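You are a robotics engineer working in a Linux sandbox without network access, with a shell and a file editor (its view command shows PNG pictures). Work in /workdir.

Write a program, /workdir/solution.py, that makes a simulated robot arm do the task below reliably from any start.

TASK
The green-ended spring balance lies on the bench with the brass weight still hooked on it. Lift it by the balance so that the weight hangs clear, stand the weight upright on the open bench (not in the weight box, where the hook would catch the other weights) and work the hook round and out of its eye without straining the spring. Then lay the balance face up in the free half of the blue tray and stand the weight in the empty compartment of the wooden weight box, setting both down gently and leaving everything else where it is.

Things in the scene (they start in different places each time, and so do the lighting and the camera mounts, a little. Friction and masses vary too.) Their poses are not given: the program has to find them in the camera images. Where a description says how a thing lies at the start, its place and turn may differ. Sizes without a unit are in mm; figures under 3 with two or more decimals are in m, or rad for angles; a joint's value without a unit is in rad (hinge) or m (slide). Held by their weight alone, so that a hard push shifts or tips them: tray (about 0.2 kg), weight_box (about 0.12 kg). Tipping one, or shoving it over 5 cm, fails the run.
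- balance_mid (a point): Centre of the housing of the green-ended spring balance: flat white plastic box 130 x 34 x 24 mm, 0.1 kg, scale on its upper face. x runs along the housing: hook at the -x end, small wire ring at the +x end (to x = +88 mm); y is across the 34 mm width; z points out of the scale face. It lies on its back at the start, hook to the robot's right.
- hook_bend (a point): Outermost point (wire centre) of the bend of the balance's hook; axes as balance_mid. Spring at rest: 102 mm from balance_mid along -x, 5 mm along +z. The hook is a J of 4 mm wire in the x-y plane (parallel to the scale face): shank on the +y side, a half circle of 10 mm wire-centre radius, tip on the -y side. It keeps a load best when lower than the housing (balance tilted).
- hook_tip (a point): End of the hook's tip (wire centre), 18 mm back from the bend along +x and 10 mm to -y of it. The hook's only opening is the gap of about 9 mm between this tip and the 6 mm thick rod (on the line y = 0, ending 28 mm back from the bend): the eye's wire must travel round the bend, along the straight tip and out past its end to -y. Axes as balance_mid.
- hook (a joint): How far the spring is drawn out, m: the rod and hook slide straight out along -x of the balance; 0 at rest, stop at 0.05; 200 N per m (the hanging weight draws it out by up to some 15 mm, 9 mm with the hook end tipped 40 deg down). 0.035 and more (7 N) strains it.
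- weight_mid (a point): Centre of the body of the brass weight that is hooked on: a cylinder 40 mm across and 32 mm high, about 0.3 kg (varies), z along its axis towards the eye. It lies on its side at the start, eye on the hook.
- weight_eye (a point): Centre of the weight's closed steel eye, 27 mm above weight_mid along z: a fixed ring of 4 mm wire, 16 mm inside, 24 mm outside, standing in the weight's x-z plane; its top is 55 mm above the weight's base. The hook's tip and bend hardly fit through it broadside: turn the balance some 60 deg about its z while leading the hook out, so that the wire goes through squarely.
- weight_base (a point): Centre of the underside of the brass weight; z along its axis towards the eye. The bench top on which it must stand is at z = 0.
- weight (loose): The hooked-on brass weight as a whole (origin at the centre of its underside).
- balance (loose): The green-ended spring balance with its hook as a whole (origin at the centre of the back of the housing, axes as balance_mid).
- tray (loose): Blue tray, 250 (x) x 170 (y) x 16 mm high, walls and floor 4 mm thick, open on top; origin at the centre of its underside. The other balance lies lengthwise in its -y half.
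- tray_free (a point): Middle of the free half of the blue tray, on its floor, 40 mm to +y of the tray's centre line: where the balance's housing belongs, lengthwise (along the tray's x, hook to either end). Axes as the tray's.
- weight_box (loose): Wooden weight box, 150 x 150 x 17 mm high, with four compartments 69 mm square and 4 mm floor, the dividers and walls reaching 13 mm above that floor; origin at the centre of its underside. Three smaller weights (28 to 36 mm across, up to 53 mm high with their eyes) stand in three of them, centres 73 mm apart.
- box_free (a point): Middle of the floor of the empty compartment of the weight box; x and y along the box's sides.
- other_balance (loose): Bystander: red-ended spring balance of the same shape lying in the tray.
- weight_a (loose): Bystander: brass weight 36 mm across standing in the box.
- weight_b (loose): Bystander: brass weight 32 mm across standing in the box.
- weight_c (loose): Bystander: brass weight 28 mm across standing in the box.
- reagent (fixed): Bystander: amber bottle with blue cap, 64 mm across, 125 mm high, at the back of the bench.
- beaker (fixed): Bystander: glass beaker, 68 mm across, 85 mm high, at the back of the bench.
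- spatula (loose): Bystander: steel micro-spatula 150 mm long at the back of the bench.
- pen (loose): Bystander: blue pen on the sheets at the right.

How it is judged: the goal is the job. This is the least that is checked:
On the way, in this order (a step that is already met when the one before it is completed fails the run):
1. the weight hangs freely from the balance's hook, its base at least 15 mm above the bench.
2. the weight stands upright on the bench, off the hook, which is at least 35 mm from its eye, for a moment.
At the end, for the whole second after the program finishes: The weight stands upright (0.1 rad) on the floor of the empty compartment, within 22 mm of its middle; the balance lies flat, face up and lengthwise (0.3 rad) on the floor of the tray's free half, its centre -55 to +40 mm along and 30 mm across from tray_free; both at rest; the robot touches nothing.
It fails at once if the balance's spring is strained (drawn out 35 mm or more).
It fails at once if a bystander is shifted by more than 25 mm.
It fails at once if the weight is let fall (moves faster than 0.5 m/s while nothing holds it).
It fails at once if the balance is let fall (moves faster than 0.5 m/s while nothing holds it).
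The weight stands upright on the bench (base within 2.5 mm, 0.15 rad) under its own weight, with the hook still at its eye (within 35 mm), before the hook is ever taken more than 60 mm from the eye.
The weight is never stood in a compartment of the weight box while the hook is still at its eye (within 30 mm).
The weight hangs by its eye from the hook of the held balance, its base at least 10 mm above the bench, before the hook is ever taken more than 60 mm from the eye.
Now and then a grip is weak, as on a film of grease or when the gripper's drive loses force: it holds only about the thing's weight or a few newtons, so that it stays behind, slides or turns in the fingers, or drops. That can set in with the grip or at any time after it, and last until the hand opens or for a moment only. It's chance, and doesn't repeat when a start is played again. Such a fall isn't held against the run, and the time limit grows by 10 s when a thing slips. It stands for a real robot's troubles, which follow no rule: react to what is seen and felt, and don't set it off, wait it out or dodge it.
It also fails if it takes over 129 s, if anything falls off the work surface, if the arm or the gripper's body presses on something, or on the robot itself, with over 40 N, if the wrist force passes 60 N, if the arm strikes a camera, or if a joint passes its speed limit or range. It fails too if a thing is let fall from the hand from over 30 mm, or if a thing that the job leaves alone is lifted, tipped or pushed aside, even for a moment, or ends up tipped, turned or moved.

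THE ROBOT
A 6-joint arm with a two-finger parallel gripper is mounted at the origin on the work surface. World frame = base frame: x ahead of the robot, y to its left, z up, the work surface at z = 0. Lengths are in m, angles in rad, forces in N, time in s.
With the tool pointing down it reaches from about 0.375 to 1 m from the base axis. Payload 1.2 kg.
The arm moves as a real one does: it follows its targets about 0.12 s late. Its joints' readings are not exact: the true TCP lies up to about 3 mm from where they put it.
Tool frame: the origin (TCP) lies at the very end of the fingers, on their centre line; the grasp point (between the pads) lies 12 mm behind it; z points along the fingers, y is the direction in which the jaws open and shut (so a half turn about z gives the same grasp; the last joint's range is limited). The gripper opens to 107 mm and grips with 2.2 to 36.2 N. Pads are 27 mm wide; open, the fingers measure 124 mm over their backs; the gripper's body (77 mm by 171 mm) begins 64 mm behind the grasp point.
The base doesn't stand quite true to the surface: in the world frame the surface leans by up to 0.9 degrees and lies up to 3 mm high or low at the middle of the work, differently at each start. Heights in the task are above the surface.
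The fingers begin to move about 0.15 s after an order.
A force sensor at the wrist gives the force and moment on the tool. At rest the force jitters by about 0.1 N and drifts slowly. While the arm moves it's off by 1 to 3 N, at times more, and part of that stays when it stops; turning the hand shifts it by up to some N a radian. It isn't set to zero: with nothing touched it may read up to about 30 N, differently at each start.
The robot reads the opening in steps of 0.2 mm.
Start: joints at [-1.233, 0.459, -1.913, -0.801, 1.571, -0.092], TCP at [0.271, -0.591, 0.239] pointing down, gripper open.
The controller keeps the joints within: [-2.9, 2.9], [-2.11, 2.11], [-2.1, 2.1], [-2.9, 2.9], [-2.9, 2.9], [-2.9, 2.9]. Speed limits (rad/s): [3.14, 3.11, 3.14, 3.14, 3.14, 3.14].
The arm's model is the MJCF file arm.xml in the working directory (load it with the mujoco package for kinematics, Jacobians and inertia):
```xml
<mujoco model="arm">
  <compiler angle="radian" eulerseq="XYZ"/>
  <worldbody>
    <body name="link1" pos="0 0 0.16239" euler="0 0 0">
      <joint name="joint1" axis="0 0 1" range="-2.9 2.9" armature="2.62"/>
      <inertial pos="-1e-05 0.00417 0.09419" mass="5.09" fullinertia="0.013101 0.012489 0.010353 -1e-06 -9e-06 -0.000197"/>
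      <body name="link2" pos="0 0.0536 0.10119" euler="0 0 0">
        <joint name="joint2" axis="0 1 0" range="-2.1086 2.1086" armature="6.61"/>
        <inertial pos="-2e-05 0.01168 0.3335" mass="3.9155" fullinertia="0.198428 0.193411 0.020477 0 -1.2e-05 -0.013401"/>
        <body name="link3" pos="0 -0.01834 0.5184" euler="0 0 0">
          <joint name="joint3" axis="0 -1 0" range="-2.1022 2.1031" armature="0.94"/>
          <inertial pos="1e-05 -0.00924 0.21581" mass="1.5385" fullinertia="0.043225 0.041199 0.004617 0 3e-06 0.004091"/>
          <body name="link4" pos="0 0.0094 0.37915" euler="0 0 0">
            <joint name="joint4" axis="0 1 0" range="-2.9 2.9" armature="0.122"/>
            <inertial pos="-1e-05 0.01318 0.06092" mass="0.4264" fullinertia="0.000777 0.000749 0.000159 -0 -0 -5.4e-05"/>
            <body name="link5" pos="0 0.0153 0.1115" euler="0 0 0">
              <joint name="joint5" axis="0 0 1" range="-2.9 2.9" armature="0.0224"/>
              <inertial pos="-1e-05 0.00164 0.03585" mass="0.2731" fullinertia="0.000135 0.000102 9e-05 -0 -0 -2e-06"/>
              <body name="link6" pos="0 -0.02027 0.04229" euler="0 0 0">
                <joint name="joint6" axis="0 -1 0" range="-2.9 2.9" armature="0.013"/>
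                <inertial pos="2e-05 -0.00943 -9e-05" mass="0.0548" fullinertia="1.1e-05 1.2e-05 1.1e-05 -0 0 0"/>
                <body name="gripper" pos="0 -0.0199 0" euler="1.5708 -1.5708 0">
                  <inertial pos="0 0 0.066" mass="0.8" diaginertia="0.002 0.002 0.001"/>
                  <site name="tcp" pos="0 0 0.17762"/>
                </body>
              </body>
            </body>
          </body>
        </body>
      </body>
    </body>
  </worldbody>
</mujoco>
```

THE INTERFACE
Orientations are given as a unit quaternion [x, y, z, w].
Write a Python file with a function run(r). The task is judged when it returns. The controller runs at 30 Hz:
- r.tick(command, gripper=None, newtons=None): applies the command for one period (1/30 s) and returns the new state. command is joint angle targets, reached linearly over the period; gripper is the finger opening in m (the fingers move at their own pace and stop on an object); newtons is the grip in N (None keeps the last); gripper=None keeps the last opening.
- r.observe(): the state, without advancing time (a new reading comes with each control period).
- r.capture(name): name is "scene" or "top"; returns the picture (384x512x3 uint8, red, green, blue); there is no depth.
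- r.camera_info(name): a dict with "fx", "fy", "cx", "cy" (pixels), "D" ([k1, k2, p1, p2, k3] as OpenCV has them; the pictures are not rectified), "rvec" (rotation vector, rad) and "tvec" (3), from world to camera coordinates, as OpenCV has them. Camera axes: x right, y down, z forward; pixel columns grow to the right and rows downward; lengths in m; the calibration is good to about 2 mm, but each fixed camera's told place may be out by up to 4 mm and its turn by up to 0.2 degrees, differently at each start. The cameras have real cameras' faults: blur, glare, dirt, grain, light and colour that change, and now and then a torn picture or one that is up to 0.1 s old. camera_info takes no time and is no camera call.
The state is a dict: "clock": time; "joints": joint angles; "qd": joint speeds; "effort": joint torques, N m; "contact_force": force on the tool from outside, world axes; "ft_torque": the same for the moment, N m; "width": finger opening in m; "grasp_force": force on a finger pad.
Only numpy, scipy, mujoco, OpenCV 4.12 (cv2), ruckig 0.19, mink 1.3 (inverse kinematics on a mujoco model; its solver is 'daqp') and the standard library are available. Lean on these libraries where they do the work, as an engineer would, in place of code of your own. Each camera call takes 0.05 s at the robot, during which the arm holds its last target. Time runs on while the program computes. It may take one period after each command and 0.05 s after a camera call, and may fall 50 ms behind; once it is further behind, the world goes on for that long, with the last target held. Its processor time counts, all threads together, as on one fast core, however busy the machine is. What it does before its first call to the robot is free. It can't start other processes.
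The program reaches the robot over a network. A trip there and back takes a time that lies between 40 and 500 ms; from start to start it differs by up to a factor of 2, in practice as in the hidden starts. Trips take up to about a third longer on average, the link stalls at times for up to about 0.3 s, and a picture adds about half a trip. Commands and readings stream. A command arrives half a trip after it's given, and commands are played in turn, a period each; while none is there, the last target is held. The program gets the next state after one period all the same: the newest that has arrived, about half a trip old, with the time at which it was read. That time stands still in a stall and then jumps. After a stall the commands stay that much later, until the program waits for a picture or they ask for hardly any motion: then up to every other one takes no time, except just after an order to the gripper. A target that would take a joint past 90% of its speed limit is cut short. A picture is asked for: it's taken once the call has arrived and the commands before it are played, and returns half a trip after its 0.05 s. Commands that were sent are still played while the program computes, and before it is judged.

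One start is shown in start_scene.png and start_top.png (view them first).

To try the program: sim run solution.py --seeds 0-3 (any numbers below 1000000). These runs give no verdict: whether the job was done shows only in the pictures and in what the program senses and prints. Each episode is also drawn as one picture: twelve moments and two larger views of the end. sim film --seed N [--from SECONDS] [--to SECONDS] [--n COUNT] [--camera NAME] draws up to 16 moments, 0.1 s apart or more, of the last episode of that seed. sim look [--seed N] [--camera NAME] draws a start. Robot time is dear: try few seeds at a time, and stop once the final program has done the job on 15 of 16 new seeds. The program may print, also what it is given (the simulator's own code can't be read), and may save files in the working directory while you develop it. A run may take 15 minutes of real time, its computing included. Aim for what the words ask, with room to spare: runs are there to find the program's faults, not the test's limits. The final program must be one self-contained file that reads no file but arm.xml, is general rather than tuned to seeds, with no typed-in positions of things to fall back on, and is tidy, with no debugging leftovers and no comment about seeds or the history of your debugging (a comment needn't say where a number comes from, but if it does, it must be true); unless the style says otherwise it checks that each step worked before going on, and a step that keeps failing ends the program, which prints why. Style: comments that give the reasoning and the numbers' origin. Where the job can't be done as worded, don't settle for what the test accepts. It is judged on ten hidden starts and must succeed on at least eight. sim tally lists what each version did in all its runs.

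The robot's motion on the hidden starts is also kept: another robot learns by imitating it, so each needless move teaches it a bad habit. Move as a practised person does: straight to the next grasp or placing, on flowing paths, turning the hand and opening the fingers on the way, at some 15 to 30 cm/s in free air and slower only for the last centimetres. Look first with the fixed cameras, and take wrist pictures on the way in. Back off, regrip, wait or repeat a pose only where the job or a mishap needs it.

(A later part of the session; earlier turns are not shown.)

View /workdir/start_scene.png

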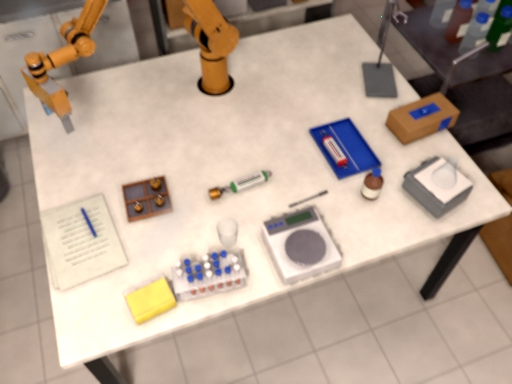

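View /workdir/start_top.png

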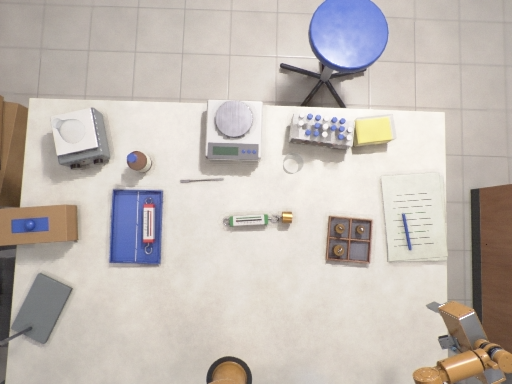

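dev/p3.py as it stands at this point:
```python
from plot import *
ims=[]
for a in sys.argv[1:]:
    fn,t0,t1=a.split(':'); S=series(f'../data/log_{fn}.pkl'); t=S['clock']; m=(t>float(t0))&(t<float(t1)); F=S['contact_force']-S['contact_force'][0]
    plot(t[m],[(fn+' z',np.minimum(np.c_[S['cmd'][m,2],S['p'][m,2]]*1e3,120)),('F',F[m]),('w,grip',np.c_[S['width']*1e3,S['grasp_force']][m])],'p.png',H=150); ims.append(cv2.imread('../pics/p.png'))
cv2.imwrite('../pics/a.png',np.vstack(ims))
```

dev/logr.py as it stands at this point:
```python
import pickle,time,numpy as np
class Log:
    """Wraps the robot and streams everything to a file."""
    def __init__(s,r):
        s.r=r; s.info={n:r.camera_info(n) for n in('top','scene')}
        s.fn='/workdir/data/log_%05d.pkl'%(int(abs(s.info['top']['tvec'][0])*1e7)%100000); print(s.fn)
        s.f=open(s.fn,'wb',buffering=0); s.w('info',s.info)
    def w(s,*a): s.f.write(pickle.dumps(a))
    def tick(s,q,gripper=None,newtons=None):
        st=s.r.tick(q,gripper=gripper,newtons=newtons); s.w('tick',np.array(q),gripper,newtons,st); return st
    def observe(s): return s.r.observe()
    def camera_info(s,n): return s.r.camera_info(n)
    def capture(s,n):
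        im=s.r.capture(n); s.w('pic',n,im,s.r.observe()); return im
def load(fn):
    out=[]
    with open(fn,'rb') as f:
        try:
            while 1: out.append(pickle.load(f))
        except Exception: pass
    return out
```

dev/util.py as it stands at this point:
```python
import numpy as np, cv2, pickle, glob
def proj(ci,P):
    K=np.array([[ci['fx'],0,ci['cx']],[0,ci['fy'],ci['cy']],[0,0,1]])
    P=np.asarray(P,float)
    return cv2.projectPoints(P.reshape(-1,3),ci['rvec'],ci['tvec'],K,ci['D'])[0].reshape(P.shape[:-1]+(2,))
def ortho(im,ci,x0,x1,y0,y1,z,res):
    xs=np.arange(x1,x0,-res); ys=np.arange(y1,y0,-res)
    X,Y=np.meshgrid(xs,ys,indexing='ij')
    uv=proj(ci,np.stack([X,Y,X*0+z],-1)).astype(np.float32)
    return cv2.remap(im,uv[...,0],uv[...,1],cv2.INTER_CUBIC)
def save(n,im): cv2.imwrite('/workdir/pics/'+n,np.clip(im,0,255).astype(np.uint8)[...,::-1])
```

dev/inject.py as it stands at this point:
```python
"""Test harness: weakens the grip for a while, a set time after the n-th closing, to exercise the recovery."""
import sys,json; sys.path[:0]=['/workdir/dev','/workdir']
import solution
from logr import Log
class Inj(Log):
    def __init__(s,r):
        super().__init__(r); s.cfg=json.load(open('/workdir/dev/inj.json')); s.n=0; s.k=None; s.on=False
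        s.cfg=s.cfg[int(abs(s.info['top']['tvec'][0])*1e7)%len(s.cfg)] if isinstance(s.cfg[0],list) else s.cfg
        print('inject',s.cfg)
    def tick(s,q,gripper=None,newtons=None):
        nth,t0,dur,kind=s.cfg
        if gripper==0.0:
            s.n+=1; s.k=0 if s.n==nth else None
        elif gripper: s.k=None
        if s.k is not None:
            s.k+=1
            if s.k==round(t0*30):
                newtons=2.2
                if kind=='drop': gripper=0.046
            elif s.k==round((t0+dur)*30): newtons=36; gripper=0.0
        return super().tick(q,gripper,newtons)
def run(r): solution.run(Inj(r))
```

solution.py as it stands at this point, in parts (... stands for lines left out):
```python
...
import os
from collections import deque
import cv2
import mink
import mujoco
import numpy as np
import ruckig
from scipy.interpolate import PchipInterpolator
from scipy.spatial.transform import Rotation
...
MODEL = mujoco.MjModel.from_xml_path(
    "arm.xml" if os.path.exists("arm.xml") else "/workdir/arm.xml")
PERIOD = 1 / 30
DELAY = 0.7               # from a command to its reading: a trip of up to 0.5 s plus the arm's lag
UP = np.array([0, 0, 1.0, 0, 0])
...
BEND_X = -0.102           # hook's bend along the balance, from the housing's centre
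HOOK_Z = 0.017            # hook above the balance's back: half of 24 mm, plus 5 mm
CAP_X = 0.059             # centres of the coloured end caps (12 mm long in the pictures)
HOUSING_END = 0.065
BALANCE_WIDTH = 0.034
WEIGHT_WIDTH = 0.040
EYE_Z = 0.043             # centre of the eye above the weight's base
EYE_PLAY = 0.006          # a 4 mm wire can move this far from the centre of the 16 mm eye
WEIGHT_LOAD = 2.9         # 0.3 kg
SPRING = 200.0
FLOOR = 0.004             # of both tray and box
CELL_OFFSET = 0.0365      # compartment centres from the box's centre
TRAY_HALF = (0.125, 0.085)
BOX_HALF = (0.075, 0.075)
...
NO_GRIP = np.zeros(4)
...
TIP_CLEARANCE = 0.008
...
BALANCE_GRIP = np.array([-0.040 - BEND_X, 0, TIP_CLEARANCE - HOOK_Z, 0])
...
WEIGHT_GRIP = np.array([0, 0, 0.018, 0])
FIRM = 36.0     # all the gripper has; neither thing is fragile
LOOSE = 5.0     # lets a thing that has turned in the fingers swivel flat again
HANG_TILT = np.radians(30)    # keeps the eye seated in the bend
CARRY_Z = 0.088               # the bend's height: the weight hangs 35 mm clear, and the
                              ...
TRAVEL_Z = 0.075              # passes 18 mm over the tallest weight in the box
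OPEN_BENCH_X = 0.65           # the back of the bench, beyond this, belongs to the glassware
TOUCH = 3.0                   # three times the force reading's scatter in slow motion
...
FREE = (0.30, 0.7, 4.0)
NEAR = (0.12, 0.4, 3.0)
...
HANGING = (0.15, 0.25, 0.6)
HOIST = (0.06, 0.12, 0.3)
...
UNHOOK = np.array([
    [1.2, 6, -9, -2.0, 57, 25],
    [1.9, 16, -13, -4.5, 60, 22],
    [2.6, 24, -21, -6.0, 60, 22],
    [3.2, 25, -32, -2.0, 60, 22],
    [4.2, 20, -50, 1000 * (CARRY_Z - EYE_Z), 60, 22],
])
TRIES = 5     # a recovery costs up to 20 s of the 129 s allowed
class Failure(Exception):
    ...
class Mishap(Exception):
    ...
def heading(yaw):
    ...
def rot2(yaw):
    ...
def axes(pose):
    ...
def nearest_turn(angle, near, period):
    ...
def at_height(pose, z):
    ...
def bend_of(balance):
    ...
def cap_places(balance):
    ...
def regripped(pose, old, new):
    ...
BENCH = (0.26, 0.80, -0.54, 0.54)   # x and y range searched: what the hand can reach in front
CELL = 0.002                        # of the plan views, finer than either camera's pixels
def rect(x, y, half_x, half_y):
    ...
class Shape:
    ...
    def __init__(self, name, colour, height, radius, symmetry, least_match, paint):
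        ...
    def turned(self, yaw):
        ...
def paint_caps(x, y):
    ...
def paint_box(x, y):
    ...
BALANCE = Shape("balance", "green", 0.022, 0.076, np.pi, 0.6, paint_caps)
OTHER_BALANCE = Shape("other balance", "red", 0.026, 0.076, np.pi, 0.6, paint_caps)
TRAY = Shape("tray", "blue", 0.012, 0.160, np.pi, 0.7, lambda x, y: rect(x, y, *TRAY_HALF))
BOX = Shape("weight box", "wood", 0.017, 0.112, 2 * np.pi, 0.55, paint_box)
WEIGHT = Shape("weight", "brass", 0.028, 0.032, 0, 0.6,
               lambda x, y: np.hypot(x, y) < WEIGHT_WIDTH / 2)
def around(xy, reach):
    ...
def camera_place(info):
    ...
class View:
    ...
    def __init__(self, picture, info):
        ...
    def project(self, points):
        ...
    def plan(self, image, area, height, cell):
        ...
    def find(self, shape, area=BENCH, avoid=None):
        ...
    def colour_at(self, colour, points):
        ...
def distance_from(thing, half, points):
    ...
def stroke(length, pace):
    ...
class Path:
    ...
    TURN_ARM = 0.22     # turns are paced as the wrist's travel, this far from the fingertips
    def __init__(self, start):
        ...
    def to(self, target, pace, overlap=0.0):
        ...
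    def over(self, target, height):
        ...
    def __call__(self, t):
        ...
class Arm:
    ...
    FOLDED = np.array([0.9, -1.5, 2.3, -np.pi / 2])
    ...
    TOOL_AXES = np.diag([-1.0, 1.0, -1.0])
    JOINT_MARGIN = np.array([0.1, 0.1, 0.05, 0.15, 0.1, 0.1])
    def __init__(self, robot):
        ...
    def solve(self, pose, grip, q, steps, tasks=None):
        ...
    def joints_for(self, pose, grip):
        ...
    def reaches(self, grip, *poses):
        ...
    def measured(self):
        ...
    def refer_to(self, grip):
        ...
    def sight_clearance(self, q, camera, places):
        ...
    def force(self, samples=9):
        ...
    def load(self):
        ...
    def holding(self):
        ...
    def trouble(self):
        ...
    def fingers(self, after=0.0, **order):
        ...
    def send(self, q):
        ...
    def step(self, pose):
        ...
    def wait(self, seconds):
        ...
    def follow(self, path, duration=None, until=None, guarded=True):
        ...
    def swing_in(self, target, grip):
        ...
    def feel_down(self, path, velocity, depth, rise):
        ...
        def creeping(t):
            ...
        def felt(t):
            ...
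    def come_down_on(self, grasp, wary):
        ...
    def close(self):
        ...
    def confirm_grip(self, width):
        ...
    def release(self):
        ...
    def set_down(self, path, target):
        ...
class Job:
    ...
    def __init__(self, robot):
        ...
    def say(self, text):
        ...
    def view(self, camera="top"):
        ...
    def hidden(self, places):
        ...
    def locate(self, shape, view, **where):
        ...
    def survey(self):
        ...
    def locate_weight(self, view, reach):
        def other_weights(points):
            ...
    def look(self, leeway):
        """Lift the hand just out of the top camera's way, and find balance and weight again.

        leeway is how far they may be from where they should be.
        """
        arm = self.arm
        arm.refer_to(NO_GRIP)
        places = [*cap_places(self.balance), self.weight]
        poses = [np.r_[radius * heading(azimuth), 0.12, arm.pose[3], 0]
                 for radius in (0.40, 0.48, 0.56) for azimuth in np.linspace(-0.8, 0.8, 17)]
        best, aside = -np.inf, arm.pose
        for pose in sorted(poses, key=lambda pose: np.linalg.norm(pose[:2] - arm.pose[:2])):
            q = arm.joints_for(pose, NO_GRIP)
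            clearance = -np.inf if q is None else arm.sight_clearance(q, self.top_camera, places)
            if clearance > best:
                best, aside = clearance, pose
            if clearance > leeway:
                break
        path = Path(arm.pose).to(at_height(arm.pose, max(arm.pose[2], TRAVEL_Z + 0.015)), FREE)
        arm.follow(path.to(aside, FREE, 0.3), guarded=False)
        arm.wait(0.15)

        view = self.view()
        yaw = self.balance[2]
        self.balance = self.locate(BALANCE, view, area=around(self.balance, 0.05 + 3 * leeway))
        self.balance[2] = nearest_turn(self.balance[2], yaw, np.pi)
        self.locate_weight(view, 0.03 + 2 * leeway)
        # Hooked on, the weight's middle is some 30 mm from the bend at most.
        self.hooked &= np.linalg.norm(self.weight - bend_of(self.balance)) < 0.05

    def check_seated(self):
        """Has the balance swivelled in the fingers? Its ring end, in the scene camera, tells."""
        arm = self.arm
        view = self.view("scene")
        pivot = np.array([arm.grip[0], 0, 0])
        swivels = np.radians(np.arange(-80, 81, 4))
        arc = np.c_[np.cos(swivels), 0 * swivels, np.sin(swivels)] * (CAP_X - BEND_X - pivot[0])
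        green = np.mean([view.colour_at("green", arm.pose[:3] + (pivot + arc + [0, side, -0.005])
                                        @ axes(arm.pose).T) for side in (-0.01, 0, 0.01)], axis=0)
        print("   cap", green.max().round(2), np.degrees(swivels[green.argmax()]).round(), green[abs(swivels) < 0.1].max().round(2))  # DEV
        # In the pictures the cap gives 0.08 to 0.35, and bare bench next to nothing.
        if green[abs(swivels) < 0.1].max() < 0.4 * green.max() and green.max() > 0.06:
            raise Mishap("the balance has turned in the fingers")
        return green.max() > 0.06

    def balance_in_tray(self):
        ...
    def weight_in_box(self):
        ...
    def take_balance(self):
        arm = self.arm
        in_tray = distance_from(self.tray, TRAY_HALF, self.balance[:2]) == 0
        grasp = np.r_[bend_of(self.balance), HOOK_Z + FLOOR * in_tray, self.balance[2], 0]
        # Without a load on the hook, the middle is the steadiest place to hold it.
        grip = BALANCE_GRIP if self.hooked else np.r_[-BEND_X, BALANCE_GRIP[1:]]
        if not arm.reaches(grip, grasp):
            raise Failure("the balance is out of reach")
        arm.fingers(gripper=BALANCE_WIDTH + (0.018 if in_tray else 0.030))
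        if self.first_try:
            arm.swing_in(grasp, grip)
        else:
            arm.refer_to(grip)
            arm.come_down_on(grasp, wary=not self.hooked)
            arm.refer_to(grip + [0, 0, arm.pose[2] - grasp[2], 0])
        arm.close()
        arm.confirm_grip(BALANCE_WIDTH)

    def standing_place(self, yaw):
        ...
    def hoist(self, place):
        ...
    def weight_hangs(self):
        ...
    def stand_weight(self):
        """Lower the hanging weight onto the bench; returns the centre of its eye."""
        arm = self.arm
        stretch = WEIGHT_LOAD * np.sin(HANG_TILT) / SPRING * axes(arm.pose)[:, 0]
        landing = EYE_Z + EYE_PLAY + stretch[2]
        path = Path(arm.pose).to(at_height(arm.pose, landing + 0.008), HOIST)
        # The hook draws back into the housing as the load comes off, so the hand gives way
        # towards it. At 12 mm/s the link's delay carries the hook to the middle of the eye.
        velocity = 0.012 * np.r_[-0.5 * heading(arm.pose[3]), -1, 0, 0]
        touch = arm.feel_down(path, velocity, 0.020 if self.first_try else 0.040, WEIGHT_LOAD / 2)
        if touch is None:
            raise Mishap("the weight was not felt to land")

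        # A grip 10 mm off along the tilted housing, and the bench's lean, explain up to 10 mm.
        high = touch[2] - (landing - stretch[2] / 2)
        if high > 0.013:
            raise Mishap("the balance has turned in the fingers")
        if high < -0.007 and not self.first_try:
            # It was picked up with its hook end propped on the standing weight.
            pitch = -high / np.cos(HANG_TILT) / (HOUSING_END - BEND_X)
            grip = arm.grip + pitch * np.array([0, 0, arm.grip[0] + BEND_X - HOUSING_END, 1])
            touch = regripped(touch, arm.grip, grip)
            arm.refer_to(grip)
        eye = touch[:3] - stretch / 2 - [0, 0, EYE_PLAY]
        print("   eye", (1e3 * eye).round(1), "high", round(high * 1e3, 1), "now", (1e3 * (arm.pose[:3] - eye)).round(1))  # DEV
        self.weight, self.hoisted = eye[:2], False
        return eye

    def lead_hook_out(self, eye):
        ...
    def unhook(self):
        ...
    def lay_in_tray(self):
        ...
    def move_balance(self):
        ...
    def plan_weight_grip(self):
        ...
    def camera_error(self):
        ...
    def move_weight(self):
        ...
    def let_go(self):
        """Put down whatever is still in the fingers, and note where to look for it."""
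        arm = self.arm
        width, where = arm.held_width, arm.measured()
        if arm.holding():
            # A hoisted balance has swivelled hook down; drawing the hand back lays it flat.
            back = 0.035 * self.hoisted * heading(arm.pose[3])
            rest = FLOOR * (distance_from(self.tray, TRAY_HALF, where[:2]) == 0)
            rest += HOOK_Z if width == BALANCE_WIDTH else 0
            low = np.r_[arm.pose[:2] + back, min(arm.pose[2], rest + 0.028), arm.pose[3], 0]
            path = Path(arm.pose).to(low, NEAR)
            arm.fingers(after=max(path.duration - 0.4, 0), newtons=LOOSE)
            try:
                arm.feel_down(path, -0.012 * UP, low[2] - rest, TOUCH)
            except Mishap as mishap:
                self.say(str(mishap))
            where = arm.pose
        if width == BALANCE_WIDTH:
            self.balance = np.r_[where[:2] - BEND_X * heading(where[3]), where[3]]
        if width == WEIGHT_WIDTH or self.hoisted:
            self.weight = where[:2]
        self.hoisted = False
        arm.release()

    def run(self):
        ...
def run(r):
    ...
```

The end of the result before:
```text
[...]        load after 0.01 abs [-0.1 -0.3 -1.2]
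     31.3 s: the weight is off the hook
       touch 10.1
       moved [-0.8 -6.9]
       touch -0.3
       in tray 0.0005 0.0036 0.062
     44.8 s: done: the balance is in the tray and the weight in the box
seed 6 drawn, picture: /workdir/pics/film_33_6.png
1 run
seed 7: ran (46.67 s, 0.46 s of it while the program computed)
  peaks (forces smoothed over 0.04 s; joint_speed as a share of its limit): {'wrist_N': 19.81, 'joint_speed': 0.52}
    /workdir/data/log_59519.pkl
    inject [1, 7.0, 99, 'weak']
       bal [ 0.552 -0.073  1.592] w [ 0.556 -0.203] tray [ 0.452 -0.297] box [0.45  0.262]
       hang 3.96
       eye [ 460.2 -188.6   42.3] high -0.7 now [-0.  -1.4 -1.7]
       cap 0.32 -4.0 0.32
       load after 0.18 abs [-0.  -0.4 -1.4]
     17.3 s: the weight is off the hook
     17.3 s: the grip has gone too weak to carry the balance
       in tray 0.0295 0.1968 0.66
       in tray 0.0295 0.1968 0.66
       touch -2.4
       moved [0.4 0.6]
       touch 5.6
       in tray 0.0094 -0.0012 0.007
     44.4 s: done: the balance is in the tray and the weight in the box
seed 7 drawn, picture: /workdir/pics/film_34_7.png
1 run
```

```bash
cd /workdir/dev; python p3.py 13842:4:45 17415:4:40; cat > pics.py <<'E'
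import sys
from logr import load
from util import *
rows=[]
for a in sys.argv[1:]:
    L=load(f'../data/log_{a}.pkl'); info=L[0][1]; r=[]
    for e in [e for e in L if e[0]=='pic'][2:7]:
        u,v=proj(info[e[1]],[.5,0,.03]); im=cv2.resize(cv2.getRectSubPix(e[2],(120,120),(float(u),float(v))),None,fx=3,fy=3,interpolation=cv2.INTER_CUBIC); cv2.putText(im,'%s %.1f'%(a,e[3]['clock']),(3,14),0,.5,(255,0,0)); r.append(im)
    r+=[r[0]*0]*(5-len(r)); rows.append(np.hstack(r))
save('b.png',np.vstack(rows))
E
python pics.py 13842 98728 17415 59519
```

View /workdir/pics/a.png

View /workdir/pics/b.png

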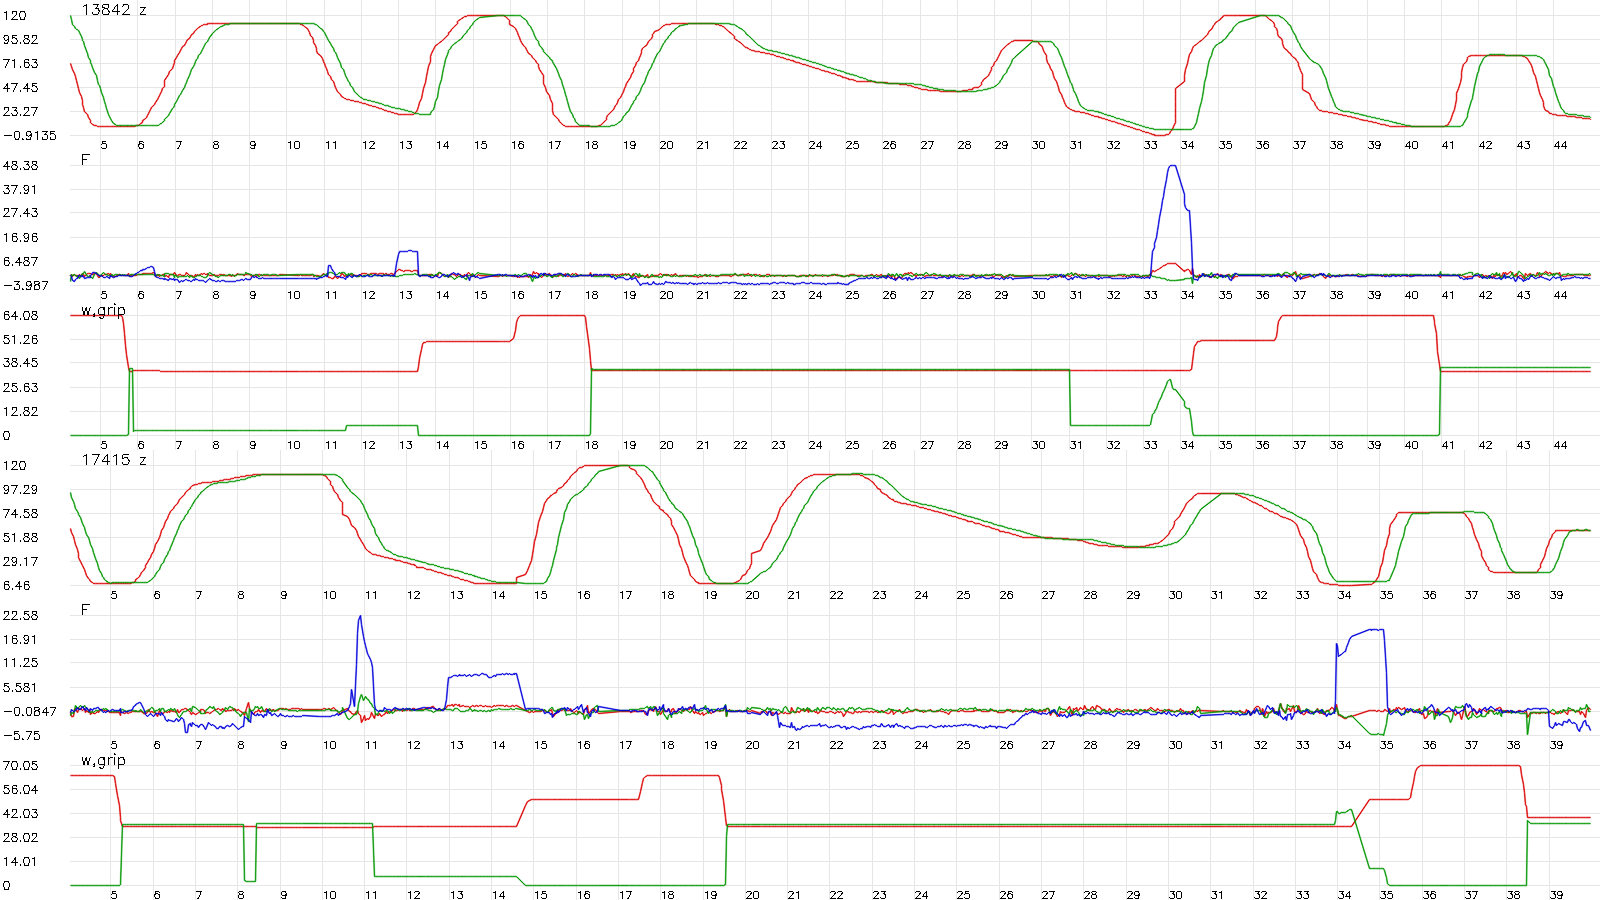

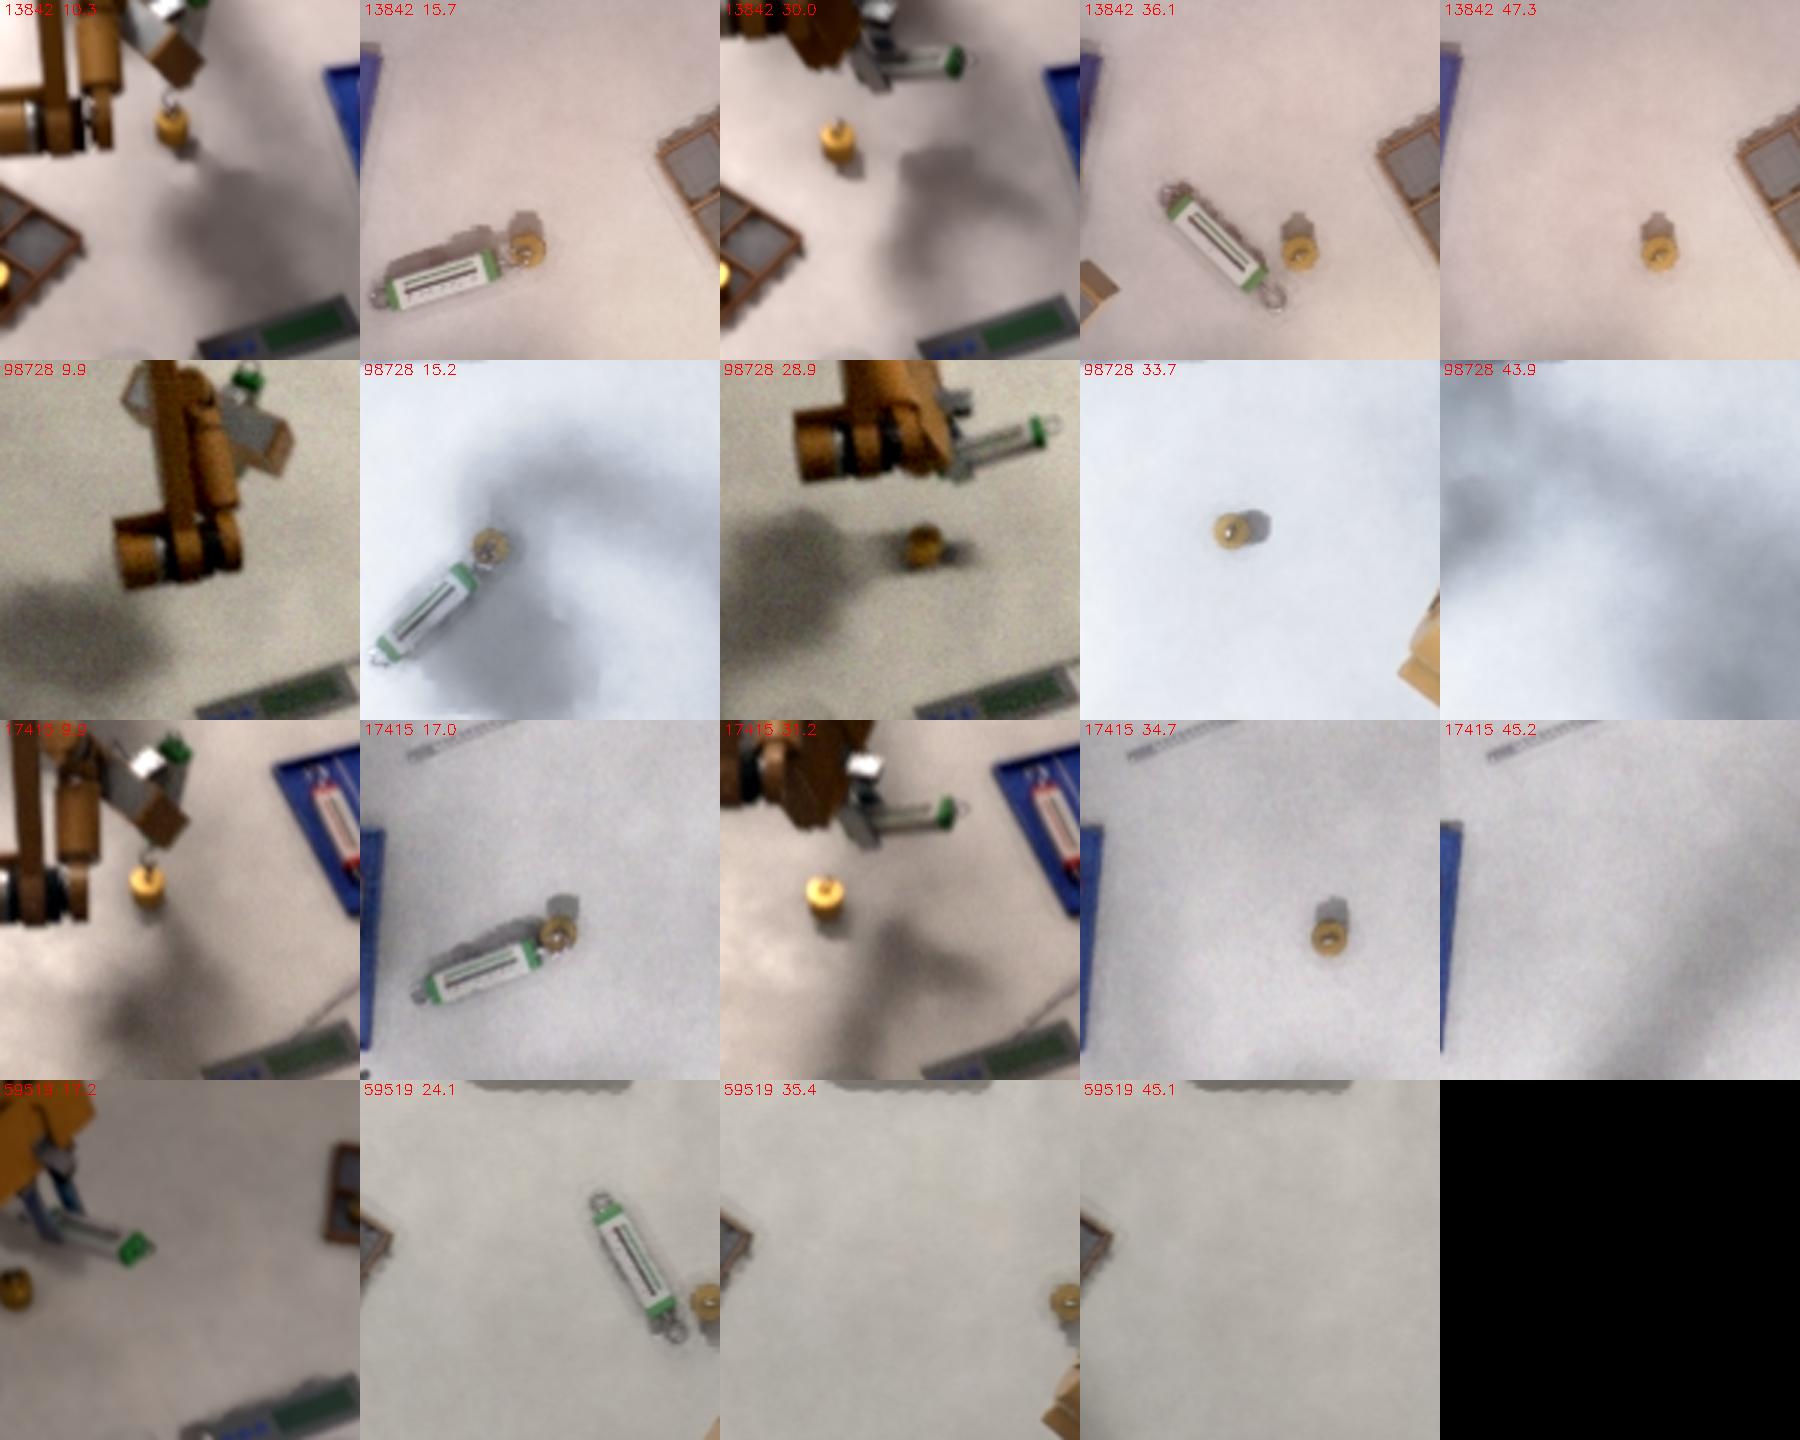

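```bash
cd /workdir; python - <<'E'
s=open('solution.py').read()
def rep(a,b):
    global s
    assert s.count(a)==1,a
    s=s.replace(a,b)
a=s.index("        if high > 0.013:"); b=s.index("        eye = touch[:3]")
s=s[:a]+'''        if abs(high) > 0.013:
            raise Mishap("the balance has turned in the fingers")
'''+s[b:]
rep("0.020 if self.first_try else 0.040","0.022")
rep('''        # Without a load on the hook, the''','''        if self.hooked and np.linalg.norm(self.weight - grasp[:2]) < 0.021:
            # A lying weight's middle is 27 mm from the bend. This one stands, after a mishap,
            # and props up the hook's end of the balance.
            grasp[2] = EYE_Z - EYE_PLAY
            grasp[4] = (HOOK_Z - grasp[2]) / (HOUSING_END - BEND_X)
        # Without a load on the hook, the''')
rep("(pivot + arc + [0, side, -0.005])","(pivot + arc + [0, side, 0])")
s=s.replace("abs(swivels) < 0.1]","abs(swivels) < 0.22]")
rep("middle is some 30 mm from the bend at most.","middle is at most 27 mm plus the eye's play from the bend.")
rep("bend_of(self.balance)) < 0.05","bend_of(self.balance)) < 0.042")
rep('''            arm.fingers(after=max(path.duration - 0.4, 0), newtons=LOOSE)
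''','''            # The grip is loosened when nothing can fall far: at once if it already rests.
            resting = self.hoisted and arm.load() < 2.2
            arm.fingers(after=0 if resting else max(path.duration - 0.4, 0), newtons=LOOSE)
''')
open('solution.py','w').write(s)
E
t(){ echo "$1" > dev/inj.json; sim run dev/inject.py --seeds $2 | grep -v -e "in box" -e "^  printed"; }
t '[1,3.2,0.3,"weak"]' 6; t '[1,3.2,0.4,"drop"]' 8; t '[1,7.2,0.4,"drop"]' 9;  t '[1,10.7,0.4,"drop"]' 10; t '[2,1.2,0.4,"drop"]' 12
```

```text
seed 6: ran (45.28 s, 0.47 s of it while the program computed)
  peaks (forces smoothed over 0.04 s; joint_speed as a share of its limit): {'wrist_N': 12.55, 'joint_speed': 0.48}
    /workdir/data/log_17415.pkl
    inject [1, 3.2, 0.3, 'weak']
       bal [0.551 0.069 1.936] w [ 0.598 -0.052] tray [0.457 0.312] box [ 0.448 -0.34 ]
       hang 0.95
       cap 0.16 44.0 0.0
      9.5 s: the balance has turned in the fingers
       hang 3.35
       eye [462.6 -66.5  45.2] high 2.2 now [-0.2  0.5  2.5]
       cap 0.16 8.0 0.16
       load after -0.13 abs [ 0.5  0.1 -0.4]
     28.4 s: the weight is off the hook
       touch 0.8
       moved [-1. -5.]
       touch -0.2
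       in tray 0.0034 0.0001 0.049
     43.5 s: done: the balance is in the tray and the weight in the box
seed 6 drawn, picture: /workdir/pics/film_35_6.png
1 run
seed 8: ran (40.83 s, 0.48 s of it while the program computed)
  peaks (forces smoothed over 0.04 s; joint_speed as a share of its limit): {'wrist_N': 12.03, 'joint_speed': 0.44}
    /workdir/data/log_35628.pkl
    inject [1, 3.2, 0.4, 'drop']
       bal [0.515 0.074 1.738] w [ 0.537 -0.053] tray [0.528 0.3  ] box [ 0.431 -0.328]
      8.4 s: the thing has left the fingers
       hang 3.97
       eye [472.9 -77.4  43.3] high 0.3 now [-0.   0.1  1.7]
       cap 0.13 -4.0 0.13
       load after 0.18 abs [-0.5  0.3 -1.4]
     24.4 s: the weight is off the hook
       touch -0.4
       moved [ 1.4 -0. ]
       touch 0.8
       in tray 0.0108 -0.0025 0.001
     39.1 s: done: the balance is in the tray and the weight in the box
seed 8 drawn, picture: /workdir/pics/film_36_8.png
1 run
seed 9: ran (45.57 s, 0.47 s of it while the program computed)
  peaks (forces smoothed over 0.04 s; joint_speed as a share of its limit): {'wrist_N': 12.47, 'joint_speed': 0.41}
    /workdir/data/log_91558.pkl
    inject [1, 7.2, 0.4, 'drop']
       bal [0.472 0.112 2.39 ] w [0.57  0.023] tray [ 0.617 -0.268] box [0.539 0.335]
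       hang 4.32
       eye [525.5  34.9  44.2] high 1.2 now [-0.4  0.3  2.4]
     12.7 s: the thing has left the fingers
       hang 4.08
       eye [457.5  33.2  44.9] high 1.9 now [0.2 0.5 2.5]
       cap 0.22 0.0 0.22
       load after -0.26 abs [-0.3  0.1 -0.6]
     28.5 s: the weight is off the hook
       touch 1.6
       moved [ 4.7 -2. ]
       touch -2.2
       in tray 0.0104 0.0014 0.01
     43.7 s: done: the balance is in the tray and the weight in the box
seed 9 drawn, picture: /workdir/pics/film_37_9.png
1 run
seed 10: ran (41.91 s, 0.46 s of it while the program computed)
  peaks (forces smoothed over 0.04 s; joint_speed as a share of its limit): {'wrist_N': 11.03, 'joint_speed': 0.43}
    /workdir/data/log_14182.pkl
    inject [1, 10.7, 0.4, 'drop']
       bal [0.558 0.127 2.05 ] w [0.618 0.012] tray [0.511 0.455] box [ 0.573 -0.301]
       hang 3.85
       eye [483.4  33.5  44.6] high 1.6 now [-0.3  0.6  2.8]
       cap 0.03 -64.0 0.01
       load after -0.96 abs [ 0.3  0.1 -0.1]
     16.6 s: the weight is off the hook
     16.6 s: the grip has gone too weak to carry the balance
       in tray 0.0176 -0.3183 1.428
       in tray 0.0176 -0.3183 1.428
       touch 1.9
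       moved [-0.1 -0.1]
       touch -2.5
       in tray 0.0109 0.0022 -0.006
     40.1 s: done: the balance is in the tray and the weight in the box
seed 10 drawn, picture: /workdir/pics/film_38_10.png
1 run
seed 12: ran (51.07 s, 0.46 s of it while the program computed)
  peaks (forces smoothed over 0.04 s; joint_speed as a share of its limit): {'wrist_N': 5.8, 'joint_speed': 0.42}
    /workdir/data/log_33934.pkl
    inject [2, 1.2, 0.4, 'drop']
       bal [0.474 0.149 2.239] w [0.552 0.046] tray [ 0.568 -0.327] box [0.553 0.396]
       hang 3.92
       eye [494.6  14.2  44.5] high 1.5 now [-0.5  0.6  2.9]
       cap 0.16 -8.0 0.16
       load after -0.19 abs [ 0.2  0.1 -0.6]
     16.3 s: the weight is off the hook
       touch 5.8
       moved [1.4 1. ]
       cam [0.8 1.5]
     25.1 s: the thing has left the fingers
       in tray 0.008 0.0016 -0.001
       in tray 0.008 0.0016 -0.001
     29.5 s: the fingers closed to 35 mm
       in tray 0.008 0.0016 0.001
       in tray 0.008 0.0016 0.001
     35.4 s: the fingers closed to 45 mm
       in tray 0.008 0.0017 0.0
       in tray 0.008 0.0017 0.0
     41.3 s: the fingers closed to 45 mm
       in tray 0.0079 0.0017 0.001
       in tray 0.0079 0.0017 0.001
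     47.1 s: the fingers closed to 45 mm
       in tray 0.008 0.0016 0.001
    stopped: the things are still not in their places after 5 tries
seed 12 drawn, picture: /workdir/pics/film_39_12.png
1 run
```

```bash
cd /workdir/dev; cat > wz.py <<'E'
import sys; sys.path[:0]=['/workdir']
import solution as S, glob, numpy as np, pickle, cv2
from logr import load
from util import ortho,save
D=[]
for f in sorted(glob.glob('../data/log_*')):
    L=load(f); I=L[0][1]['top']; P=[e[2] for e in L if e[0]=='pic' and e[1]=='top']; v=S.View(P[0],I); b=v.find(S.BALANCE); b[2]%=np.pi; bx=v.find(S.BOX)
    w=v.find(S.WEIGHT,S.around(S.bend_of(b),.05)); D.append((f[-9:-4],P[0],I,w[:2],b[2]))
    comp=bx[:2]+S.rot2(bx[2])@[.0365,.0365]
    if '33934' in f:
        for p in P[4:]:
            w=S.View(p,I).find(S.WEIGHT,(.4,.65,.05,.3)); 
            if w is not None: D.append(('drop',p,I,w[:2],9))
        continue
    for p in P[2:-1][::-1]:
        v=S.View(p,I); w=v.find(S.WEIGHT,(.43,.58,-.2,.06))
        if w is not None and v.find(S.BALANCE,(.35,.66,-.15,.2)) is None and v.colours['brass'][tuple(v.project(np.r_[w[:2]+[.035,0],0][None])[0].astype(int)[::-1])]<.15: D.append((f[-9:-4],p,I,w[:2],None)); break
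    w=S.View(P[-1],I).find(S.WEIGHT,S.around(comp,.02)); D.append(('box',P[-1],I,w[:2],None))
pickle.dump(D,open('../data/w.pkl','wb'))
D.sort(key=lambda d:(d[4] is None,d[0]=='box',d[0]=='drop'))
ims=[ortho(p,I,w[0]-.05,w[0]+.0499,w[1]-.05,w[1]+.0499,.028,.0005)[:200,:200] for n,p,I,w,a in D]
ims+=[ims[0]*0]*(-len(ims)%9); save('a.png',np.vstack([np.hstack(ims[i:i+9]) for i in range(0,len(ims),9)]))
E
python wz.py | grep -v match
```

View /workdir/pics/a.png

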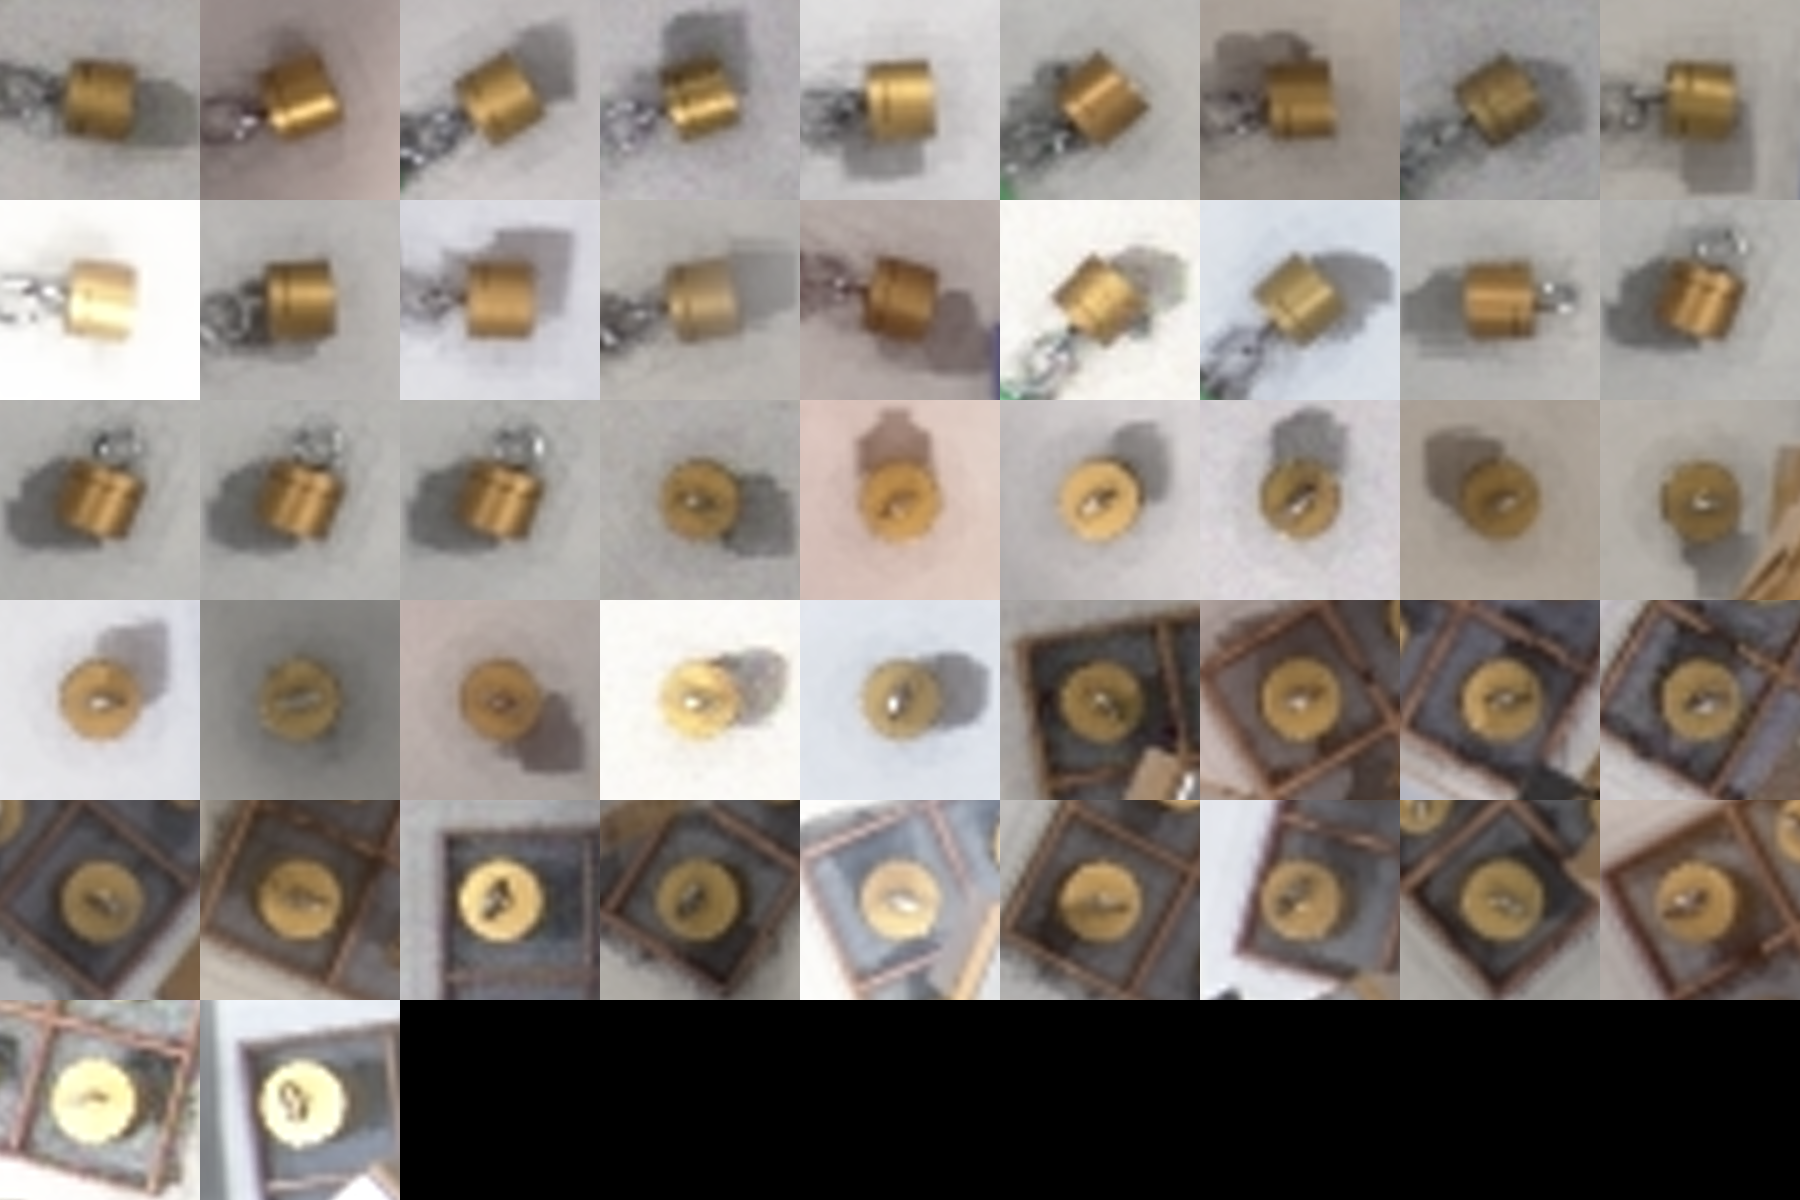

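```bash
cd /workdir/dev; cat > wz2.py <<'E'
import sys; sys.path[:0]=['/workdir']
import solution as S, numpy as np, pickle, cv2
np.set_printoptions(precision=2,suppress=True,linewidth=200)
D=pickle.load(open('../data/w.pkl','rb')); D.sort(key=lambda d:(d[4] is None,d[0]=='box',d[0]=='drop'))
LY=S.Shape('l','brass',.028,.036,np.pi,.5,lambda x,y:S.rect(x,y,.016,.019))
for n,p,I,w,a in D:
    v=S.View(p,I); A=np.linspace(0,2*np.pi,12,endpoint=False)
    B=v.plan(v.colours['brass'],S.around(w,.02),.036,.001); r=np.hypot(*(np.indices(B.shape)-20))
    ratio=B[r<5].mean()/B[(r>9)&(r<15)].mean()
    if a is None: print(n,round(ratio,2)); continue
    l=v.find(LY,S.around(w,.008)); g=p.astype(np.float32).mean(2); g/=np.median(g); fine=abs(g-cv2.GaussianBlur(g,(0,0),1.2))
    e=[v.plan(fine,S.around(l[:2]+.030*S.heading(l[2]+k*np.pi/2),.006),.02,.002).mean() for k in range(4)]
    print(n,round(ratio,2),'yaw',np.degrees([l[2],a]).round(),np.array(e)*10)
E
python wz2.py | grep -v match
```

```text
11990 1.3 yaw [86. 82.] [0.77 0.29 0.2  0.31]
13842 1.17 yaw [112. 108.] [1.38 0.2  0.2  0.18]
14182 1.32 yaw [126. 117.] [0.76 0.23 0.17 0.36]
17415 1.3 yaw [109. 112.] [1.13 0.24 0.37 0.3 ]
31507 1.27 yaw [96. 97.] [0.76 0.38 0.11 0.34]
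33934 1.27 yaw [134. 128.] [1.15 0.23 0.13 0.58]
35628 1.2 yaw [96. 99.] [0.91 0.25 0.12 0.81]
43574 1.3 yaw [124. 120.] [0.82 0.34 0.49 0.23]
59519 1.22 yaw [88. 91.] [0.91 0.18 0.23 0.28]
63934 1.11 yaw [81. 88.] [1.02 0.09 0.04 0.16]
70396 1.32 yaw [ 95. 100.] [0.89 0.3  0.11 0.32]
72758 1.22 yaw [92. 90.] [0.83 0.26 0.34 0.55]
86384 1.32 yaw [102. 106.] [0.77 0.25 0.06 0.21]
91252 1.25 yaw [77. 74.] [0.77 0.23 0.28 0.29]
91558 1.33 yaw [ 46. 137.] [0.27 0.92 0.44 0.4 ]
98728 1.26 yaw [135. 132.] [0.76 0.35 0.49 0.27]
drop 1.26 yaw [  4. 516.] [0.18 0.14 0.27 1.04]
drop 1.25 yaw [163. 516.] [0.41 0.28 0.54 0.34]
drop 1.23 yaw [162. 516.] [0.39 0.24 0.63 0.36]
drop 1.21 yaw [162. 516.] [0.42 0.24 0.64 0.36]
drop 1.22 yaw [162. 516.] [0.4  0.23 0.74 0.34]
11990 0.71
13842 0.79
14182 0.67
17415 0.6
35628 0.71
59519 0.68
72758 0.66
86384 0.55
91252 0.73
91558 0.65
98728 0.54
box 0.72
box 0.6
box 0.62
box 0.51
box 0.72
box 0.69
box 0.53
box 0.52
box 0.49
box 0.74
box 0.69
box 0.65
box 0.59
box 1.27
box 1.02
```

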